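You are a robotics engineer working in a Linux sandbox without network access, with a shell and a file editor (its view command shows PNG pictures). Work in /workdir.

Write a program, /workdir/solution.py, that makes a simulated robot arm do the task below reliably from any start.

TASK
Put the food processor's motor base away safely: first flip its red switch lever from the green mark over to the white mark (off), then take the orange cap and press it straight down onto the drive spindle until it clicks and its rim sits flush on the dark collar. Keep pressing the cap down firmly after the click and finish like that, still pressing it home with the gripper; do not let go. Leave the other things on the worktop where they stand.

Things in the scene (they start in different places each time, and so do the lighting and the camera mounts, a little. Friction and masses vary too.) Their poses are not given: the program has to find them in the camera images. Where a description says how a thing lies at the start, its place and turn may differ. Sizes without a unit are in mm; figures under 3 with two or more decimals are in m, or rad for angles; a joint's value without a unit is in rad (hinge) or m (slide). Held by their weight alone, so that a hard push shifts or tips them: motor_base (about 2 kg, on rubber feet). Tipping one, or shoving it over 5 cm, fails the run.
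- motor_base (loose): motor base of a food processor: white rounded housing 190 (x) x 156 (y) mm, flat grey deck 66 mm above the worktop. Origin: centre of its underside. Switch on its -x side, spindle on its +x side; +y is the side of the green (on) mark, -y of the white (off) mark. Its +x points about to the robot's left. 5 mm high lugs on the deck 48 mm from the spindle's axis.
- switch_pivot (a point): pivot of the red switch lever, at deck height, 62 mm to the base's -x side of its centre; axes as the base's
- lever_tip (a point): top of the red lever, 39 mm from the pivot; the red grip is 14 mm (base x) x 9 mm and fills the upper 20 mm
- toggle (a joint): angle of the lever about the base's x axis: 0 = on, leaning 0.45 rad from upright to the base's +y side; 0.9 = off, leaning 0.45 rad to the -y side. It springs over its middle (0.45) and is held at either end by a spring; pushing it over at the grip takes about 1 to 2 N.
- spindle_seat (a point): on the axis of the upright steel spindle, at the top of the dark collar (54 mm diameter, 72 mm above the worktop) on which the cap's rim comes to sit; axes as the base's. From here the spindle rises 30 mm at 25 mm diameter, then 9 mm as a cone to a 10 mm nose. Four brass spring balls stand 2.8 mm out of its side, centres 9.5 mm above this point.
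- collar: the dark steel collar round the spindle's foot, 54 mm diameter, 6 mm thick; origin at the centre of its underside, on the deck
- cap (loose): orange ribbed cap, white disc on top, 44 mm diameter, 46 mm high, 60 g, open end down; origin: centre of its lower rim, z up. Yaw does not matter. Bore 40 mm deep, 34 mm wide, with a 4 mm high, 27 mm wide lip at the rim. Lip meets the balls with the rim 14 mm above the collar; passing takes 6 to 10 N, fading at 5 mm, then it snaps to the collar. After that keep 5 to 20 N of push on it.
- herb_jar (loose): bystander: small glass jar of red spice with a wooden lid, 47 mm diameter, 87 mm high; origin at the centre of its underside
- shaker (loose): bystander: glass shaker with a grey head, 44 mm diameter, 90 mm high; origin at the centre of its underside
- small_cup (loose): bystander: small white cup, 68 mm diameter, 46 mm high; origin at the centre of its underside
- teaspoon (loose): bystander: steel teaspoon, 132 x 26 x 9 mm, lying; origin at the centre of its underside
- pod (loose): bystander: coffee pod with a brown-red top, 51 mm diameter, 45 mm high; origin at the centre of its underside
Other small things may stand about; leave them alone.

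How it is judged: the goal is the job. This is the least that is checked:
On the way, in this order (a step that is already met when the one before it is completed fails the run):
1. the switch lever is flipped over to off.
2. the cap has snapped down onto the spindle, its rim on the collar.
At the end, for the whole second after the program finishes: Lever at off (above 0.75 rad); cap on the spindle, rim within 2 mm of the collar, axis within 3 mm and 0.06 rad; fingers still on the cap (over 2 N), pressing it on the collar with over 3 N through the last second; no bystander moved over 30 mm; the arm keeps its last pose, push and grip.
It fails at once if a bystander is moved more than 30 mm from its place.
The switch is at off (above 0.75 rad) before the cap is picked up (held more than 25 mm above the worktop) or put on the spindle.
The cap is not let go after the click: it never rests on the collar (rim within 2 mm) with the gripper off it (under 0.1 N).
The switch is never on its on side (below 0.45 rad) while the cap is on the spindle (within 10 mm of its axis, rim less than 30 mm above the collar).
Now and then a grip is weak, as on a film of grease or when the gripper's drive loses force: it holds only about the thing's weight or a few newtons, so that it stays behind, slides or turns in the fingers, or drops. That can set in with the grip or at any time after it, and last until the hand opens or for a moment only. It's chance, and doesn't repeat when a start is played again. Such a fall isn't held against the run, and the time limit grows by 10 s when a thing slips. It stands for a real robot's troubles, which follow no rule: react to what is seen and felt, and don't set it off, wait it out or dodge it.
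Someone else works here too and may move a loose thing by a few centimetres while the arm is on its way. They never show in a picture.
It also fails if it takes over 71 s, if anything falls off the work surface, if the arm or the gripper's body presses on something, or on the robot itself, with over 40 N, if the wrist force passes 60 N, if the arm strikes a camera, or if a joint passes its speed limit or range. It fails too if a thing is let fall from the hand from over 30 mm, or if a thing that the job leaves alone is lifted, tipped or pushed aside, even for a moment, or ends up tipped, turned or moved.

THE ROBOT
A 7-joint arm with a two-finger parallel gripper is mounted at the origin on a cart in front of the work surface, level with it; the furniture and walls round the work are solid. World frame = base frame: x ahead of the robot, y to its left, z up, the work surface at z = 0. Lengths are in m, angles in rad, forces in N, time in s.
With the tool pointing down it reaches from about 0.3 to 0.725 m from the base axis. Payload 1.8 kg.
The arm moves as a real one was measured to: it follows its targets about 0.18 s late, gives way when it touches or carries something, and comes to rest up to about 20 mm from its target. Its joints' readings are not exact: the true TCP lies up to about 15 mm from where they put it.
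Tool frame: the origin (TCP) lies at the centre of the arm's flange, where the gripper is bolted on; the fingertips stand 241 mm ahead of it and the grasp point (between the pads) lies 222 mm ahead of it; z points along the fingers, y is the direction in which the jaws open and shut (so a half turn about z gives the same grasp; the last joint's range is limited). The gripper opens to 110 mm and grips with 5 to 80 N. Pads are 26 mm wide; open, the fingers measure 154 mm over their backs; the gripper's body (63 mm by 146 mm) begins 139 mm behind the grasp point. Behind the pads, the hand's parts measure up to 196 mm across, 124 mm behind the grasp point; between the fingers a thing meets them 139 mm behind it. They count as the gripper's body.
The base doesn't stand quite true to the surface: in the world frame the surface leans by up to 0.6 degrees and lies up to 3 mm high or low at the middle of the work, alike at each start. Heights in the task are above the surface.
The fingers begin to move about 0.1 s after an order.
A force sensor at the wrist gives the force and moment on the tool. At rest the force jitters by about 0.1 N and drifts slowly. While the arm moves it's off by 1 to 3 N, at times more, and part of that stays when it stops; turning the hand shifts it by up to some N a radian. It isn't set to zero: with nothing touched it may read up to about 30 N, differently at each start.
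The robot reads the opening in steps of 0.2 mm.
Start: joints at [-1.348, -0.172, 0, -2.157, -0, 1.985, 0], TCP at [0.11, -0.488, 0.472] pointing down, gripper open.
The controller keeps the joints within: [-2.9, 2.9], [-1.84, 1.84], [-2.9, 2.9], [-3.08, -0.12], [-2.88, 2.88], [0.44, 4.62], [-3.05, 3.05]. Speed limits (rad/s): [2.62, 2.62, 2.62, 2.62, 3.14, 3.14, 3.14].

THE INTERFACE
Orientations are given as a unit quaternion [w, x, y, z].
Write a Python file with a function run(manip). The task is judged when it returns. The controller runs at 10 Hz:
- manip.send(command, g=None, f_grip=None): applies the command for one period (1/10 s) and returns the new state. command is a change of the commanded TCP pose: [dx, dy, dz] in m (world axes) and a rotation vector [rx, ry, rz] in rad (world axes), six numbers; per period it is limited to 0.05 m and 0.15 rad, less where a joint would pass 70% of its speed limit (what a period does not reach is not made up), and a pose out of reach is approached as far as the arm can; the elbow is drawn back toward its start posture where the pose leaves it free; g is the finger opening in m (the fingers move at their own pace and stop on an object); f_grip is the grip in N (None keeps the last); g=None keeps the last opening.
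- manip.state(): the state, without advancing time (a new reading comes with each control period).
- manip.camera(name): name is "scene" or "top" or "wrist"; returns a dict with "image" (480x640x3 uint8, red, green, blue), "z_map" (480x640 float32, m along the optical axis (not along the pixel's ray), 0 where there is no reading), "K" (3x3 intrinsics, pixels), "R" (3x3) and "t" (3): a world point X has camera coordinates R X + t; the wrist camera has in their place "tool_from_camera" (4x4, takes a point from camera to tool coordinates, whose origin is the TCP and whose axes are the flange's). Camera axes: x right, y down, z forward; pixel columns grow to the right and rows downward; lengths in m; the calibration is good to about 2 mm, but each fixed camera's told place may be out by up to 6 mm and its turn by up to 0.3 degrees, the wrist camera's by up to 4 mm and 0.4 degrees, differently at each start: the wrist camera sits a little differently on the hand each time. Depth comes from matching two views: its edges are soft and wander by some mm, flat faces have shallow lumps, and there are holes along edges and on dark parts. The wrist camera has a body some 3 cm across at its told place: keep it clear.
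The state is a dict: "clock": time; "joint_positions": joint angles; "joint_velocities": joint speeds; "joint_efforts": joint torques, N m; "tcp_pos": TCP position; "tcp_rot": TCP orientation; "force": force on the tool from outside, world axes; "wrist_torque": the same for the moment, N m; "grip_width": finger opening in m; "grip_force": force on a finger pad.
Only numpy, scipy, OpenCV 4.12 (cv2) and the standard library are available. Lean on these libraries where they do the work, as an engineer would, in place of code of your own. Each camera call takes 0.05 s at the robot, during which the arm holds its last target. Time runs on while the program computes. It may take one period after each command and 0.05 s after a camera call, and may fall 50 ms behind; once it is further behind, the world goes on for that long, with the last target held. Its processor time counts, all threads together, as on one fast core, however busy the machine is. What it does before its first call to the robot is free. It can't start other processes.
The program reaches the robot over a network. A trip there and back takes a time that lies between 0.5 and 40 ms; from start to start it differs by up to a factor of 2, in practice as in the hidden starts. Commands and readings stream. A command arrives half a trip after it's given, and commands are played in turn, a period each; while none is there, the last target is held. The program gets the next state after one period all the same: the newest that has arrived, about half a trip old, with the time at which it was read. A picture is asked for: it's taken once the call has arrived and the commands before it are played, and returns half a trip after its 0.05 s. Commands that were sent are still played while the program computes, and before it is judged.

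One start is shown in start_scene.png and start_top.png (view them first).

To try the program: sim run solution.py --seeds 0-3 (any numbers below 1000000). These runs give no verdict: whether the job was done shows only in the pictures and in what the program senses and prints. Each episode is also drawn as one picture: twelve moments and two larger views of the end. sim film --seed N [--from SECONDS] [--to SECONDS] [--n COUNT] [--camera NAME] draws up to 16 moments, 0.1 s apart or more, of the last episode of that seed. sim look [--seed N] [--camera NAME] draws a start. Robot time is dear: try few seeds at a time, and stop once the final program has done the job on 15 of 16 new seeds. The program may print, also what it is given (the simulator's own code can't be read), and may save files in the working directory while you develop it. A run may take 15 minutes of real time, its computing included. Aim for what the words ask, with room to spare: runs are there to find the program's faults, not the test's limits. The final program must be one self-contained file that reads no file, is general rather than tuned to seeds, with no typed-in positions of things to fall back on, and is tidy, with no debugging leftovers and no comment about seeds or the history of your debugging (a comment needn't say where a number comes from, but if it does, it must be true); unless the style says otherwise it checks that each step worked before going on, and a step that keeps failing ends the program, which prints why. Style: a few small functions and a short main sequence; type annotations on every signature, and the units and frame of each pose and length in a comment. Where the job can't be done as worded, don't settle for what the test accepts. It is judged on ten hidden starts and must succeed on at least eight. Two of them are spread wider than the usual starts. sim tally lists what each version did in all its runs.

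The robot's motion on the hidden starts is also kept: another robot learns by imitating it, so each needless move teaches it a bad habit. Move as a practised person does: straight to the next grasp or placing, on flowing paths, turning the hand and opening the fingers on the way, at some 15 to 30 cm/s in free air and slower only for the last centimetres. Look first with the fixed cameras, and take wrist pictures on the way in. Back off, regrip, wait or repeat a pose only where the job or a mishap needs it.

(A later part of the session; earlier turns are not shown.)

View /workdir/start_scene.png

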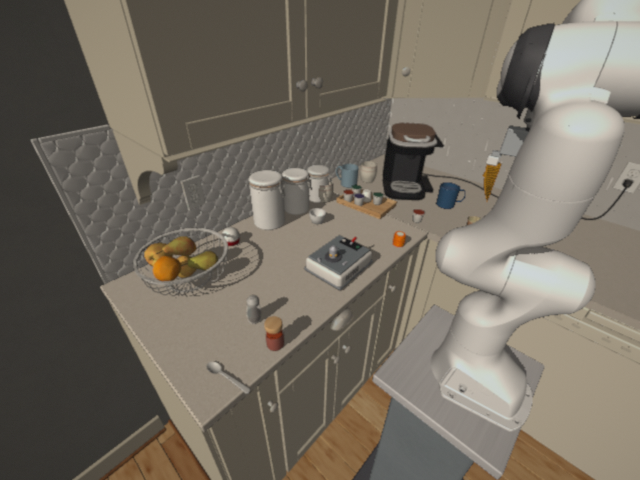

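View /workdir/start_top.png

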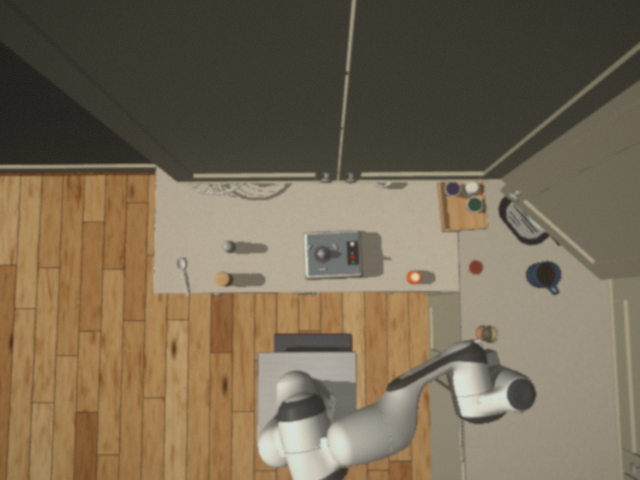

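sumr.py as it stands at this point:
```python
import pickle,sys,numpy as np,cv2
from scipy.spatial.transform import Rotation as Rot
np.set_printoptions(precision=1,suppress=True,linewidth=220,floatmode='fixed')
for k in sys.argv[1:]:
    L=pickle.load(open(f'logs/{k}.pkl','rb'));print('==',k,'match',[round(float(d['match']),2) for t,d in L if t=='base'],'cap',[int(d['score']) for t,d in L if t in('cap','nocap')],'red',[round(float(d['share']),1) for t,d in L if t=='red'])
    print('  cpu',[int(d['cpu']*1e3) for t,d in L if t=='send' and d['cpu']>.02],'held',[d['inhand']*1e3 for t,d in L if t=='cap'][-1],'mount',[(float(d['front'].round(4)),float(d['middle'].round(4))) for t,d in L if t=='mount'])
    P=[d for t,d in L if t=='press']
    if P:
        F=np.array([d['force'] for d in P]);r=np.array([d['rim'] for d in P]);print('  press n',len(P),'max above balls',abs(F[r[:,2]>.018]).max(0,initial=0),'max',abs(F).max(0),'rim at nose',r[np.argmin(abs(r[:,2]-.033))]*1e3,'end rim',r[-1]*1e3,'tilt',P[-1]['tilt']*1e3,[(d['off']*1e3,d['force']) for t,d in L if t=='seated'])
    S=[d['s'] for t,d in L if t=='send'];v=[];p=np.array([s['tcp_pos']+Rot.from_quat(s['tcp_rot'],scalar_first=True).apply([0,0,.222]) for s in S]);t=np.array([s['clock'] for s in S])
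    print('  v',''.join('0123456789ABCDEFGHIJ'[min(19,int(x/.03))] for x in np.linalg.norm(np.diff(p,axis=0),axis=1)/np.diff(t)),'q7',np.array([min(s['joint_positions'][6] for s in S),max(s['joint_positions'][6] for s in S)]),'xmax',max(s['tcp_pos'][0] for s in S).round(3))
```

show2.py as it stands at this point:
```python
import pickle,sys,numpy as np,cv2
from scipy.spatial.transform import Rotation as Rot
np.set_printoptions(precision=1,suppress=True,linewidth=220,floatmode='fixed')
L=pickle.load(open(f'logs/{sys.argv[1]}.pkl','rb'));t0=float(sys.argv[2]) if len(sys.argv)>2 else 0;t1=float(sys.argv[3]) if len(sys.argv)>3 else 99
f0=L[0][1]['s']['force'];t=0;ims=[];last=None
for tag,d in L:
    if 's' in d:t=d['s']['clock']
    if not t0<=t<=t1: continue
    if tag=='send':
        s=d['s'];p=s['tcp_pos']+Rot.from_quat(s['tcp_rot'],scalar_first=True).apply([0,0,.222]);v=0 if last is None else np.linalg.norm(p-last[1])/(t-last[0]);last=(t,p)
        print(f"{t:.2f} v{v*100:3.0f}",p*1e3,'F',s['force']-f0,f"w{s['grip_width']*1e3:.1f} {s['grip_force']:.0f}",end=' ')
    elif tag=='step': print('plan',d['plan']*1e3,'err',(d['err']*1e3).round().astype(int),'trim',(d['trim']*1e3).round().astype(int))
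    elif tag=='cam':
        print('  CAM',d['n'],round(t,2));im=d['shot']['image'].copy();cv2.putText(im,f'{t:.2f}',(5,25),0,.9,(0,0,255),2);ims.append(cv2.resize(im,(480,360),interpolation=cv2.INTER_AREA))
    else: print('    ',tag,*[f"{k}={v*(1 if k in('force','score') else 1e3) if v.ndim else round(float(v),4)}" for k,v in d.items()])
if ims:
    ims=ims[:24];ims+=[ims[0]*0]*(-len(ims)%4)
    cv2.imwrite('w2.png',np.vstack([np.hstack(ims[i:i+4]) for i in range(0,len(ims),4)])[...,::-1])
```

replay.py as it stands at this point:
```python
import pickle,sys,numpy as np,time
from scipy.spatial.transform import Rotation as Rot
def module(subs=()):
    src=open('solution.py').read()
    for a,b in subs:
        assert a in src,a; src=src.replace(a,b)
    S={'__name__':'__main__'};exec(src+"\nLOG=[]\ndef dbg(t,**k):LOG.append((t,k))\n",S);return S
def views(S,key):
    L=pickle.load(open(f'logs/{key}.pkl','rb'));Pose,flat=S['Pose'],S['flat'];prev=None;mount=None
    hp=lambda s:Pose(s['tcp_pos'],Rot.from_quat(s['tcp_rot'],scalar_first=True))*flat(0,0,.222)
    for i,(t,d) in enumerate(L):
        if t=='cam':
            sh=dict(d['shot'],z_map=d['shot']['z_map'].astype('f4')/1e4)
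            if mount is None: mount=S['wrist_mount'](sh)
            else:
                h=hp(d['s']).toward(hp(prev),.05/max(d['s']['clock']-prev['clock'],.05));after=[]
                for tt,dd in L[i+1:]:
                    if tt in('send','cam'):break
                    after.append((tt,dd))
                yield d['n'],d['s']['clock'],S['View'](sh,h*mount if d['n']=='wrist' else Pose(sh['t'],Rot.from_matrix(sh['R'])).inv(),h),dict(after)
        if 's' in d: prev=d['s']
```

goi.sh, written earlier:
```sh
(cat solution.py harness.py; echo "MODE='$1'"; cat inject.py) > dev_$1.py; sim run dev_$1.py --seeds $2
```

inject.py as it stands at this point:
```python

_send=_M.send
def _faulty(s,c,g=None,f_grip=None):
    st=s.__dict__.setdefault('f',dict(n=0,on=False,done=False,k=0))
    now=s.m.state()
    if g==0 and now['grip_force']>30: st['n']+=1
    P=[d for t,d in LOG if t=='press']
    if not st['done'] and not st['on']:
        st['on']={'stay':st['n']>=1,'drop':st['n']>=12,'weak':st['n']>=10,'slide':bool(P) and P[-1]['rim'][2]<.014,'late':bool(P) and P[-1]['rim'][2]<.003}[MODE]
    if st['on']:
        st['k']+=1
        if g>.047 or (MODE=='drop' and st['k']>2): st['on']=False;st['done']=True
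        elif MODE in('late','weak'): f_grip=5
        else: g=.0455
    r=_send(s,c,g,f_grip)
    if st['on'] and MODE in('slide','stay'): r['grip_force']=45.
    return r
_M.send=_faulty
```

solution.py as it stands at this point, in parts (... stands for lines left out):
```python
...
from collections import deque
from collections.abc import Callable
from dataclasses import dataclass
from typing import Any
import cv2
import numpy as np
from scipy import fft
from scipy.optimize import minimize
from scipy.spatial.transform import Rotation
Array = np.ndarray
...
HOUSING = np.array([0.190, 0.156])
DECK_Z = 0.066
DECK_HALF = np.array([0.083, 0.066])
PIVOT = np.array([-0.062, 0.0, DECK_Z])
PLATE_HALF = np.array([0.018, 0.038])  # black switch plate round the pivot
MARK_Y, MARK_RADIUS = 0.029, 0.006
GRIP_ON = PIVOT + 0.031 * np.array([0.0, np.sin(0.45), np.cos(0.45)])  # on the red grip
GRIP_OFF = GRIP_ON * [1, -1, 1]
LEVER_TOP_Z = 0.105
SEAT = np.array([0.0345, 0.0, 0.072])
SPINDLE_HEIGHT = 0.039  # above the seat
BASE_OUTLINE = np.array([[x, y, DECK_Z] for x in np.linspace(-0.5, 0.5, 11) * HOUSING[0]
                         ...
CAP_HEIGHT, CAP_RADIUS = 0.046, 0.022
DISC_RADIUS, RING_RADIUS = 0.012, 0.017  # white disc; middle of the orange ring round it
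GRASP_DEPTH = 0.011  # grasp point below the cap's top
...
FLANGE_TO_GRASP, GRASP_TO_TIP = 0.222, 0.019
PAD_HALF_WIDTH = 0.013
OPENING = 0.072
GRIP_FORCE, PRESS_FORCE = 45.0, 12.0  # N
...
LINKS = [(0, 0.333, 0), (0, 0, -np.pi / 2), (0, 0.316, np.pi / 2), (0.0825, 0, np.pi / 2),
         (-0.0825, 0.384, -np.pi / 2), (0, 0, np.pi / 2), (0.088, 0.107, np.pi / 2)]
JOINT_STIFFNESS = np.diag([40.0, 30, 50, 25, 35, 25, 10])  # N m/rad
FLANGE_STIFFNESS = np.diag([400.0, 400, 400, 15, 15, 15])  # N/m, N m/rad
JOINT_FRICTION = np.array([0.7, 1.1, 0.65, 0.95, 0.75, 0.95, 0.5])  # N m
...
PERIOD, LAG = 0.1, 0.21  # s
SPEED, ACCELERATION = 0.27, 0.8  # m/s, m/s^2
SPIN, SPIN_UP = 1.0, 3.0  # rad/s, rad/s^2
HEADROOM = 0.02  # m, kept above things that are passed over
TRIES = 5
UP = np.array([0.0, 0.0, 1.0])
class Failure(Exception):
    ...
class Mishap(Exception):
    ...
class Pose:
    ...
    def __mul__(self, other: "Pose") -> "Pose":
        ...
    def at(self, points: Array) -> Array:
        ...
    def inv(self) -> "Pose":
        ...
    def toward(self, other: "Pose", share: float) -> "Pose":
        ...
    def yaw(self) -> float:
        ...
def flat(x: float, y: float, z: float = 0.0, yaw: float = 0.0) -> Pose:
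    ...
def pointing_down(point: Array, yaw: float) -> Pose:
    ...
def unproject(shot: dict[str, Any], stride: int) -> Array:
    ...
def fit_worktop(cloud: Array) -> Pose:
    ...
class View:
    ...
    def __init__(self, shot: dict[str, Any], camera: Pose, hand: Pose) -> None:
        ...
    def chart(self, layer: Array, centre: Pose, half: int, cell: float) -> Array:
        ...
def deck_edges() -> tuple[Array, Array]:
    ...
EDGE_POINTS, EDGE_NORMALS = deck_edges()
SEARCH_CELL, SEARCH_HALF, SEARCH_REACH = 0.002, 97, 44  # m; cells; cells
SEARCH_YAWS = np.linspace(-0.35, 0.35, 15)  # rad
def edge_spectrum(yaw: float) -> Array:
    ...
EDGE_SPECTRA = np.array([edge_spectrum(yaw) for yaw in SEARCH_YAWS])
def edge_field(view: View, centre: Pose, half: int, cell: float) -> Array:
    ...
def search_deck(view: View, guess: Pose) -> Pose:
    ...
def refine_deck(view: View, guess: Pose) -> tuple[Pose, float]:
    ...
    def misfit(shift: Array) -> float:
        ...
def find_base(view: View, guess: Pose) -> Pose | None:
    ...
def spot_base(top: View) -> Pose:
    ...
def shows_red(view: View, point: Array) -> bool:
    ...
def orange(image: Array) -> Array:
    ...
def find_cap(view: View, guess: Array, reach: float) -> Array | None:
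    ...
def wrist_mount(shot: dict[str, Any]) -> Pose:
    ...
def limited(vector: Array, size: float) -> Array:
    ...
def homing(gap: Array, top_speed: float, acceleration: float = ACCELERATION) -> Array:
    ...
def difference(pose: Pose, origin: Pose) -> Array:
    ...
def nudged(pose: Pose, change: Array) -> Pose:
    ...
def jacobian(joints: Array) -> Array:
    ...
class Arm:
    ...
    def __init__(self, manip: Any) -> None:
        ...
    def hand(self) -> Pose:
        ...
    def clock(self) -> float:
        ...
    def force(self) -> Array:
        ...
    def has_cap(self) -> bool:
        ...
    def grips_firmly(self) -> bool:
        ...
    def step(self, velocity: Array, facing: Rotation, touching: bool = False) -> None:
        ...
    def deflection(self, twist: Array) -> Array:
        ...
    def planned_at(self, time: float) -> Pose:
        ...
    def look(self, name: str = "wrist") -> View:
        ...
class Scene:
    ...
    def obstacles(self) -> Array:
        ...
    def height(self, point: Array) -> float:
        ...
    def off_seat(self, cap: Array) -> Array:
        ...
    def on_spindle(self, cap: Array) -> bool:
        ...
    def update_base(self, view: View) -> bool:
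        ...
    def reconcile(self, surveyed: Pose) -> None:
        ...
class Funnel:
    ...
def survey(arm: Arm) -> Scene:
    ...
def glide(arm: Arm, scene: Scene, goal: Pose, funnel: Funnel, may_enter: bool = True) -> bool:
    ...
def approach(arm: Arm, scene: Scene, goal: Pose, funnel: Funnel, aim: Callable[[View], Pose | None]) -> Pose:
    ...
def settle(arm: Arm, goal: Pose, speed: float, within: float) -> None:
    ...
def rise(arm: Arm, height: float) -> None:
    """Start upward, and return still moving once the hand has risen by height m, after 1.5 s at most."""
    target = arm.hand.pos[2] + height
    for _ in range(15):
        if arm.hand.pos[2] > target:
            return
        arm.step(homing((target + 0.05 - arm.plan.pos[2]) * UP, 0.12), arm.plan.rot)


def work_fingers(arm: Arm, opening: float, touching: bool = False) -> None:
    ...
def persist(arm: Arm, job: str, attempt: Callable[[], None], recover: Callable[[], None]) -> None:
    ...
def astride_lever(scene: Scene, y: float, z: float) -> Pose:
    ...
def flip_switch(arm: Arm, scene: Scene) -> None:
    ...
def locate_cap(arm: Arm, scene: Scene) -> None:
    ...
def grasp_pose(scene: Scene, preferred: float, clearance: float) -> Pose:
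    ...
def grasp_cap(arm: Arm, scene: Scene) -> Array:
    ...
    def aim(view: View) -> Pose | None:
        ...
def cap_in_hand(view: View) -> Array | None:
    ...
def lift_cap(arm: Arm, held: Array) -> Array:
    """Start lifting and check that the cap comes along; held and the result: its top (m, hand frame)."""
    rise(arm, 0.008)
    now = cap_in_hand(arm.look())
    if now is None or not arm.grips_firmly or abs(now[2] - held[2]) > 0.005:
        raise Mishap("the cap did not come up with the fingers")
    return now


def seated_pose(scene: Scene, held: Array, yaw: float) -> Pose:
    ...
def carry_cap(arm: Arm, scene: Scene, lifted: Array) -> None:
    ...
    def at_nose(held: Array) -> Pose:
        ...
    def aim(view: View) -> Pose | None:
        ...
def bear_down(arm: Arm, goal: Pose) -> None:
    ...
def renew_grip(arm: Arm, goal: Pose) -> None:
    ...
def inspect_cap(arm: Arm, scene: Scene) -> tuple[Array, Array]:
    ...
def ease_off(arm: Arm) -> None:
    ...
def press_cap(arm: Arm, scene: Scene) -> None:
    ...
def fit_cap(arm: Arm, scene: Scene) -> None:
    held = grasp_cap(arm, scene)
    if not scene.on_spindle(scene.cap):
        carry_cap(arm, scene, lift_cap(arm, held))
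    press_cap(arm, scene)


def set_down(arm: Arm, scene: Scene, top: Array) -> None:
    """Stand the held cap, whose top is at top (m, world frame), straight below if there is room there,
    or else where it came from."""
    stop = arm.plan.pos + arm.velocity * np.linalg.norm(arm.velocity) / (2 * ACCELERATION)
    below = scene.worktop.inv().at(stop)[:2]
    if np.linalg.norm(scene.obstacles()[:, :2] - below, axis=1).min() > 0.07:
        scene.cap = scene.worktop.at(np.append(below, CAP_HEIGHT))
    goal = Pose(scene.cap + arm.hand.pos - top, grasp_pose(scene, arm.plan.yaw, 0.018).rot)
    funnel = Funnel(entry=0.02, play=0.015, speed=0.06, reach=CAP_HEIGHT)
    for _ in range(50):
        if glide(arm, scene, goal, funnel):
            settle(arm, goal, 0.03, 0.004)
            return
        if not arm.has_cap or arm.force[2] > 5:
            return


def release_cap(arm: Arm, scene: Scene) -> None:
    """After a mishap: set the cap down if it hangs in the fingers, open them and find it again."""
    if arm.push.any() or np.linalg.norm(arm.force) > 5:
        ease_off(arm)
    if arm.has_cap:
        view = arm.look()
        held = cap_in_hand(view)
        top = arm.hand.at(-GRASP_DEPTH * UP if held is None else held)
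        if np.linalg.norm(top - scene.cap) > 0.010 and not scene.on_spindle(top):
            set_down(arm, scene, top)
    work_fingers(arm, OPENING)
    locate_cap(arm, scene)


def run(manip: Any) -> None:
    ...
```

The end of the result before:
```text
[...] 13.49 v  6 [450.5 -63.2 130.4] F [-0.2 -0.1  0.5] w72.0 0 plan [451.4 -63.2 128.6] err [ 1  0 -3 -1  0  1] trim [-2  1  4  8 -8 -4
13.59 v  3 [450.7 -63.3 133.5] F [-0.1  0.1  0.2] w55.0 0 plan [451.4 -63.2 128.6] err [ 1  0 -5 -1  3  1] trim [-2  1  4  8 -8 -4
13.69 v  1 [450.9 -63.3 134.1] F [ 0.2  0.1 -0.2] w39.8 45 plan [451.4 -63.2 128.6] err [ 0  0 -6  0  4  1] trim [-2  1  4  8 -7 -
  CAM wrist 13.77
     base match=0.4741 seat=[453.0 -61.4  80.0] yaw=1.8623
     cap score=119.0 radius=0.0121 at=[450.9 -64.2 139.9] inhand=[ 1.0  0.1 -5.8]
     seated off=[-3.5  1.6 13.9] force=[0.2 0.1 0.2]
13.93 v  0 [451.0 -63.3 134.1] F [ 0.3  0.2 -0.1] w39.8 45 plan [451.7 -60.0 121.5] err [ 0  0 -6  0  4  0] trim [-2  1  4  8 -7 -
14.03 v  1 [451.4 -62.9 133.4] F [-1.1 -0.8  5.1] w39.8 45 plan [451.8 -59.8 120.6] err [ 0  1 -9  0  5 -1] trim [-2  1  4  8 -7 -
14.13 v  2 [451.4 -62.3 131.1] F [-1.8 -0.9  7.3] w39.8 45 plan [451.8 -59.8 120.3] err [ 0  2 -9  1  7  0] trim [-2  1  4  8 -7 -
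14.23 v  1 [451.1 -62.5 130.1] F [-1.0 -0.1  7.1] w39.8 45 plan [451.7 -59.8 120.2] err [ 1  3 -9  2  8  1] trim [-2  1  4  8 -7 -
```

```bash
cd /workdir; python3 sumr.py 65a1e0c9 | grep press; python3 - <<'E'
s=open('solution.py').read()
def R(a,b):
    global s
    assert s.count(a)==1,(a,s.count(a)); s=s.replace(a,b)
R('''    """Start upward, and return still moving once the hand has risen by height m, after 1.5 s at most."""''',
'''    """Start upward, and return still moving once the hand has risen by height m or its grip gives way."""''')
R("        if arm.hand.pos[2] > target:\n","        if arm.hand.pos[2] > target or (arm.opening == 0 and not arm.grips_firmly):\n")
R('''    now = cap_in_hand(arm.look())
    if now is None or not arm.grips_firmly or abs(now[2] - held[2]) > 0.005:
''','''    now = cap_in_hand(arm.look()) if arm.grips_firmly else None
    if now is None or abs(now[2] - held[2]) > 0.005:
''')
a=s.index("def set_down");b=s.index("    funnel = Funnel(entry=0.02, play=0.015")
s=s[:a]+'''def set_down(arm: Arm, scene: Scene, held: Array) -> None:
    """Stand the cap, whose top is at held (m, hand frame), on the first free spot between the hand
    and the place it came from."""
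    stop = arm.plan.pos + arm.velocity * np.linalg.norm(arm.velocity) / ACCELERATION
    if scene.height(scene.cap) < CAP_HEIGHT + 0.01:
        for spot in scene.worktop.inv().at(np.linspace(stop, scene.cap, 12))[:, :2]:
            if np.linalg.norm(scene.obstacles()[:, :2] - spot, axis=1).min() > 0.07:
                scene.cap = scene.worktop.at(np.append(spot, CAP_HEIGHT))
                break
    goal = Pose(scene.cap, grasp_pose(scene, arm.plan.yaw, 0.018).rot) * flat(*-held)
'''+s[b:]
R('''        top = arm.hand.at(-GRASP_DEPTH * UP if held is None else held)
        if np.linalg.norm(top - scene.cap) > 0.010 and not scene.on_spindle(top):
            set_down(arm, scene, top)
''','''        held = -GRASP_DEPTH * UP if held is None else held
        top = view.hand.at(held)
        if top[2] - scene.cap[2] > 0.004 and not scene.on_spindle(top):
            set_down(arm, scene, held)
''')
open('solution.py','w').write(s)
E
sed -i "s/'drop':st\['n'\]>=12/'drop':st['n']>=9/" inject.py; sh goi.sh drop 17-20
```

```text
  press n 32 max above balls [0.5 0.9 0.9] max [ 1.9  1.2 11.8] rim at nose [-1.8 -0.6 35.0] end rim [-1.4 -0.2  0.9] tilt [-0.7 -5.6  0.3] [(array([-1.9,  2.2, 53.7]), array([0.1, 0.4, 0.4])), (array([-3.6,  0.7, 13.7]), array([1.4, 0.5, 2.4])), (array([-3.5,  0.9, 13.7]), array([0.9, 0.4, 1.5])), (array([-3.5,  1.6, 13.9]), array([0.2, 0.1, 0.2])), (array([0.1, 1.0, 1.3]), array([-0.5,  0.5, 12.0]))]
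seed 17: ran (10.48 s, 0.57 s of it while the program computed)
  peaks (forces smoothed over 0.04 s; joint_speed as a share of its limit): {'wrist_N': 3.14, 'joint_speed': 0.34}
  printed:
    4.6 s: switching off: done
    8.1 s: fitting the cap: the grip on the cap gave way
    Stopped: the cap is not to be seen standing anywhere
    log a7196062
seed 18: ran (9.71 s, 0.23 s of it while the program computed)
  peaks (forces smoothed over 0.04 s; joint_speed as a share of its limit): {'wrist_N': 3.72, 'joint_speed': 0.42}; upsets: ['cap was moved 35 mm at 5.0 s']
  printed:
    4.4 s: switching off: done
    7.5 s: fitting the cap: the grip on the cap gave way
    Stopped: the cap is not to be seen standing anywhere
    log cf7a4973
seed 19: ran (10.97 s, 0.46 s of it while the program computed)
  peaks (forces smoothed over 0.04 s; joint_speed as a share of its limit): {'wrist_N': 3.6, 'joint_speed': 0.42}
  printed:
    4.8 s: switching off: done
    8.8 s: fitting the cap: the grip on the cap gave way
    Stopped: the cap is not to be seen standing anywhere
    log 220825b3
seed 20: ran (10.63 s, 0.27 s of it while the program computed)
  peaks (forces smoothed over 0.04 s; joint_speed as a share of its limit): {'wrist_N': 2.86, 'joint_speed': 0.43}; upsets: ['cap was moved 26 mm at 5.5 s']
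  printed:
    4.2 s: switching off: done
    8.4 s: fitting the cap: the grip on the cap gave way
    Stopped: the cap is not to be seen standing anywhere
    log 07012400
seed 17 drawn, picture: /workdir/pics/film_31_17.png
seed 18 drawn, picture: /workdir/pics/film_31_18.png
seed 19 drawn, picture: /workdir/pics/film_31_19.png
seed 20 drawn, picture: /workdir/pics/film_31_20.png
4 run
```

```bash
cd /workdir; python3 - <<'E'
import pickle,cv2,numpy as np
rows=[]
for k in ['a7196062','cf7a4973','220825b3','07012400']:
    L=pickle.load(open(f'logs/{k}.pkl','rb'));c=[d for t,d in L if t=='cam'][-3:]
    rows.append(np.hstack([d['shot']['image'] for d in c]))
cv2.imwrite('w.png',np.vstack(rows)[...,::-1])
E
python3 show2.py a7196062 7 | cut -c1-100
```

View /workdir/w.png

```text
7.05 v  0 [ 462.6 -424.9   43.3] F [ 0.2  0.0 -0.1] w41.4 45 plan [ 462.0 -424.3   45.9] err [-1  1 
7.15 v  0 [ 462.6 -424.9   43.3] F [0.2 0.1 0.3] w41.4 45 plan [ 462.0 -424.3   53.9] err [-1  1  3 
7.25 v  1 [ 462.6 -424.8   44.3] F [ 0.3 -0.3 -1.6] w41.4 45 plan [ 462.0 -424.3   65.9] err [-1  0 
7.35 v  6 [ 461.2 -423.6   49.9] F [ 0.2  0.7 -1.9] w41.4 45 plan [ 462.0 -424.3   77.9] err [ 1 -1 
7.45 v 11 [ 461.6 -423.9   60.6] F [ 0.3  0.5 -1.3] w41.4 45 plan [ 462.0 -424.3   89.9] err [ 0  0 
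  CAM wrist 7.53
     cap score=136.0 radius=0.0122 at=[ 462.0 -421.7   77.2] inhand=[ -2.1   0.0 -13.4]
7.62 v 13 [ 463.7 -425.4   83.5] F [0.7 0.1 0.2] w41.4 45 plan [ 463.3 -409.6  111.8] err [-2  1  2 
7.72 v 12 [ 464.1 -422.0   94.6] F [-0.7 -2.1 -2.4] w41.4 45 plan [ 464.9 -391.3  129.7] err [-2  3 
7.83 v 18 [ 465.7 -411.0  108.7] F [ 0.3 -1.4 -2.4] w41.4 45 plan [ 466.8 -370.5  146.7] err [-2  1 
7.92 v 25 [ 469.8 -393.6  126.1] F [ 0.3 -0.0 -1.3] w41.4 45 plan [ 468.8 -348.4  162.1] err [-5  0 
8.03 v 29 [ 474.4 -371.9  144.5] F [ 1.1 -1.2 -0.9] w41.4 45 plan [ 471.0 -325.1  175.5] err [-8 -1 
8.12 v 30 [ 478.0 -348.1  162.0] F [ 1.3 -0.3  0.1] w44.8 0 plan [ 473.5 -300.3  186.0] err [ -9  -3
  CAM wrist 8.19
     cap score=127.0 radius=0.0121 at=[ 478.5 -342.3  163.8] inhand=[-1.7  0.1  0.7]
8.29 v 28 [ 480.6 -308.4  185.2] F [0.4 1.4 1.9] w45.4 0 plan [ 476.6 -270.3  185.8] err [-8 -3 -4 -
8.39 v 18 [ 480.4 -290.9  191.1] F [-0.2 -0.3  0.4] w25.6 0 plan [ 478.7 -252.6  178.6] err [-6  1 -
8.49 v 18 [ 480.9 -273.6  188.3] F [-0.1  0.5  0.4] w3.4 0 plan [ 479.8 -242.2  174.4] err [-4  1 -2
8.59 v 19 [ 481.2 -255.7  181.0] F [ 0.6  0.4 -0.4] w22.2 0 plan [ 480.2 -239.2  173.2] err [-3  1 -
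8.69 v 14 [ 481.2 -242.8  175.2] F [ 0.6  1.9 -1.1] w59.8 0 plan [ 480.2 -239.2  173.2] err [-2  0  
8.79 v  6 [ 480.6 -237.4  172.6] F [ 0.2  0.9 -0.4] w70.6 0 plan [ 480.2 -239.2  173.2] err [ 0 -2  
  CAM wrist 8.91
     nocap score=0.0
     nocap score=0.0
  CAM top 9.03
     nocap score=0.0
     nocap score=2.0
  CAM scene 9.09
     nocap score=15.0
     nocap score=1.0
```

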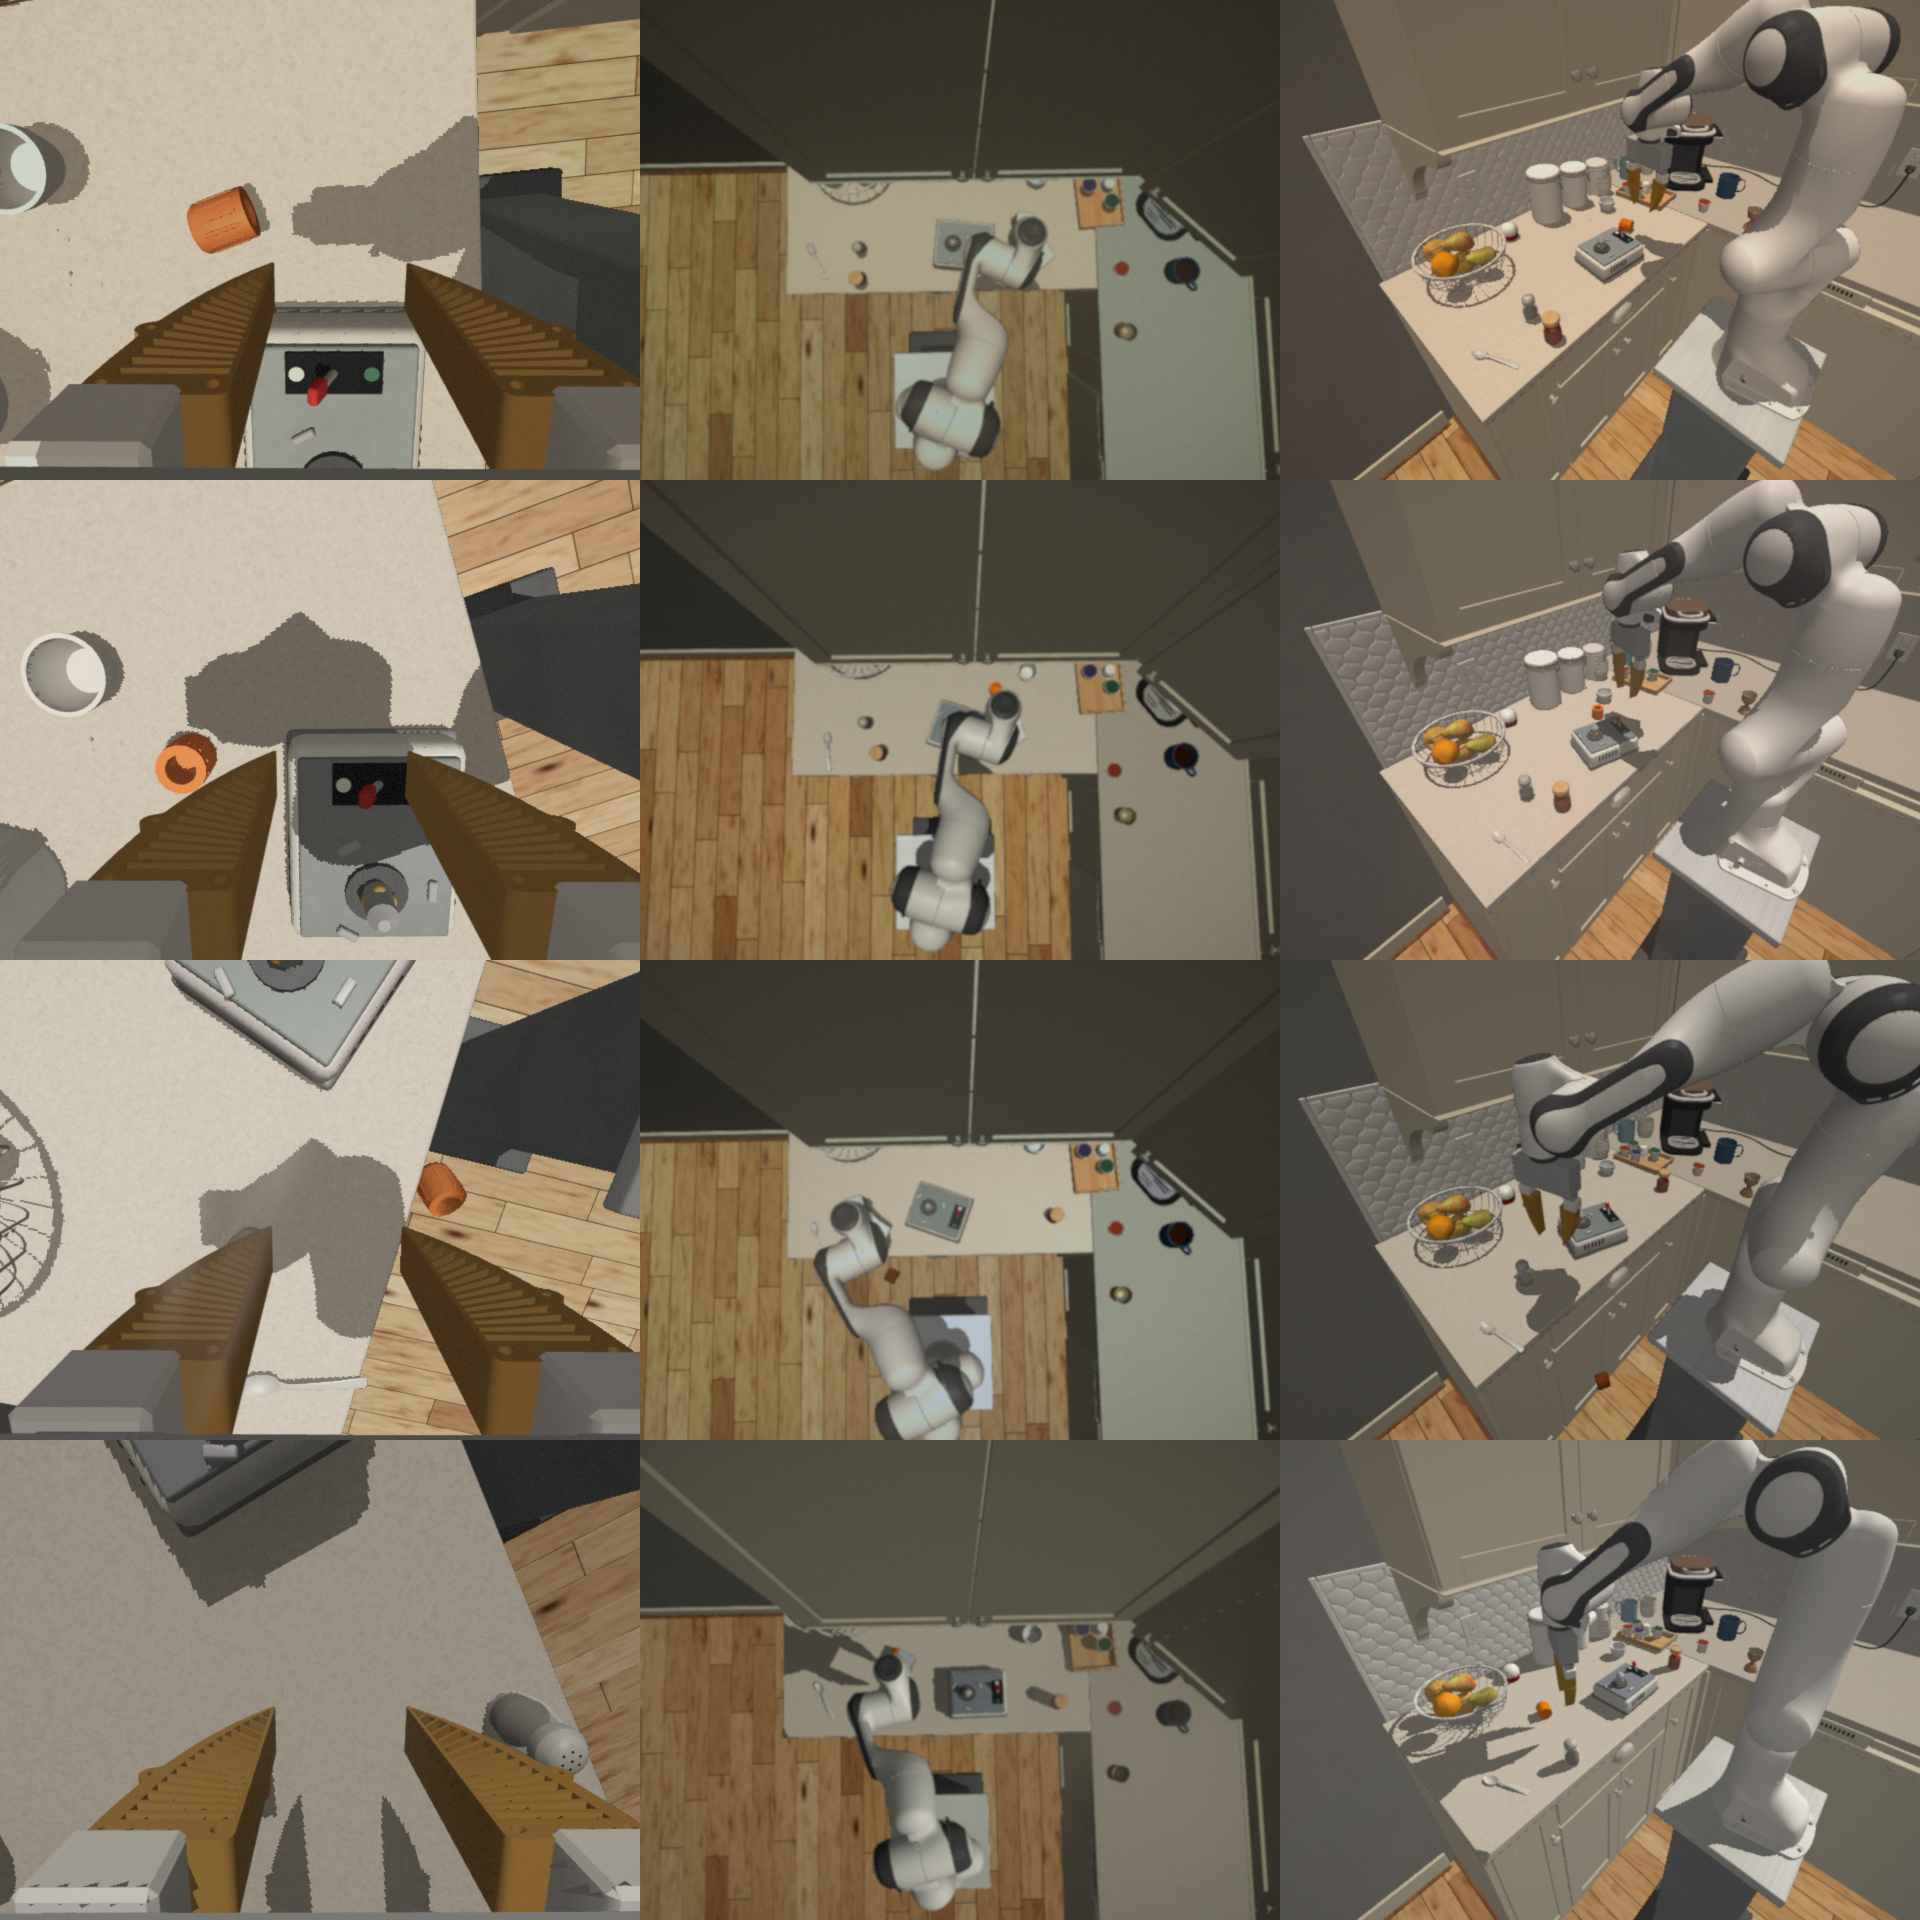

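```bash
cd /workdir; cat > t5.py <<'E'
from replay import *
import glob
np.set_printoptions(precision=3,suppress=True,linewidth=220)
S=module();o=[]
for f in glob.glob('logs/????????.pkl'):
    k=f[5:13];n,t,v,a=next(views(S,k));P=v.points[np.isfinite(v.points[...,0])]
    kn=P[(abs(P[:,1]+.1)<.06)&(P[:,2]>.5)&(P[:,2]<.62)&(P[:,0]>.5)];fa=P[(abs(P[:,1]-.15)<.1)&(P[:,2]>.46)&(P[:,2]<.7)&(P[:,0]>.5)]
    w=P[(np.hypot(P[:,0]-.11,P[:,1]+.488)<.08)&(P[:,2]>.55)];rad=(w[:,:2]-[.11,-.488])@np.array([.22,-.975])
    B=S['spot_base'](v);q=kn[kn[:,0]<kn[:,0].min()+.01]
    o.append([kn[:,0].min(),q[:,2].mean(),np.percentile(fa[:,0],5),rad.max(),w[:,2].max()-.47,*B.pos[:2],B.yaw-np.pi/2,B.at(np.array([-.062,-.039,0]))[0],*a['cap']['at'][:2],a['cap']['radius'],a['cap']['score']])
o=np.array(o);print('knob x, z, face, wrist r, wrist top, base x y yaw, hand x, cap x y r score');print(o.min(0));print(np.median(o,0));print(o.max(0))
E
python3 t5.py
```

```text
knob x, z, face, wrist r, wrist top, base x y yaw, hand x, cap x y r score
[ 0.591  0.549  0.612  0.027  0.184  0.436 -0.194 -0.356  0.458  0.389 -0.412  0.01  71.   ]
[  0.601   0.554   0.621   0.047   0.187   0.471  -0.061  -0.198   0.509   0.466   0.242   0.011 111.5  ]
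[  0.611   0.56    0.632   0.063   0.191   0.526   0.082   0.388   0.552   0.563   0.382   0.012 144.   ]
```

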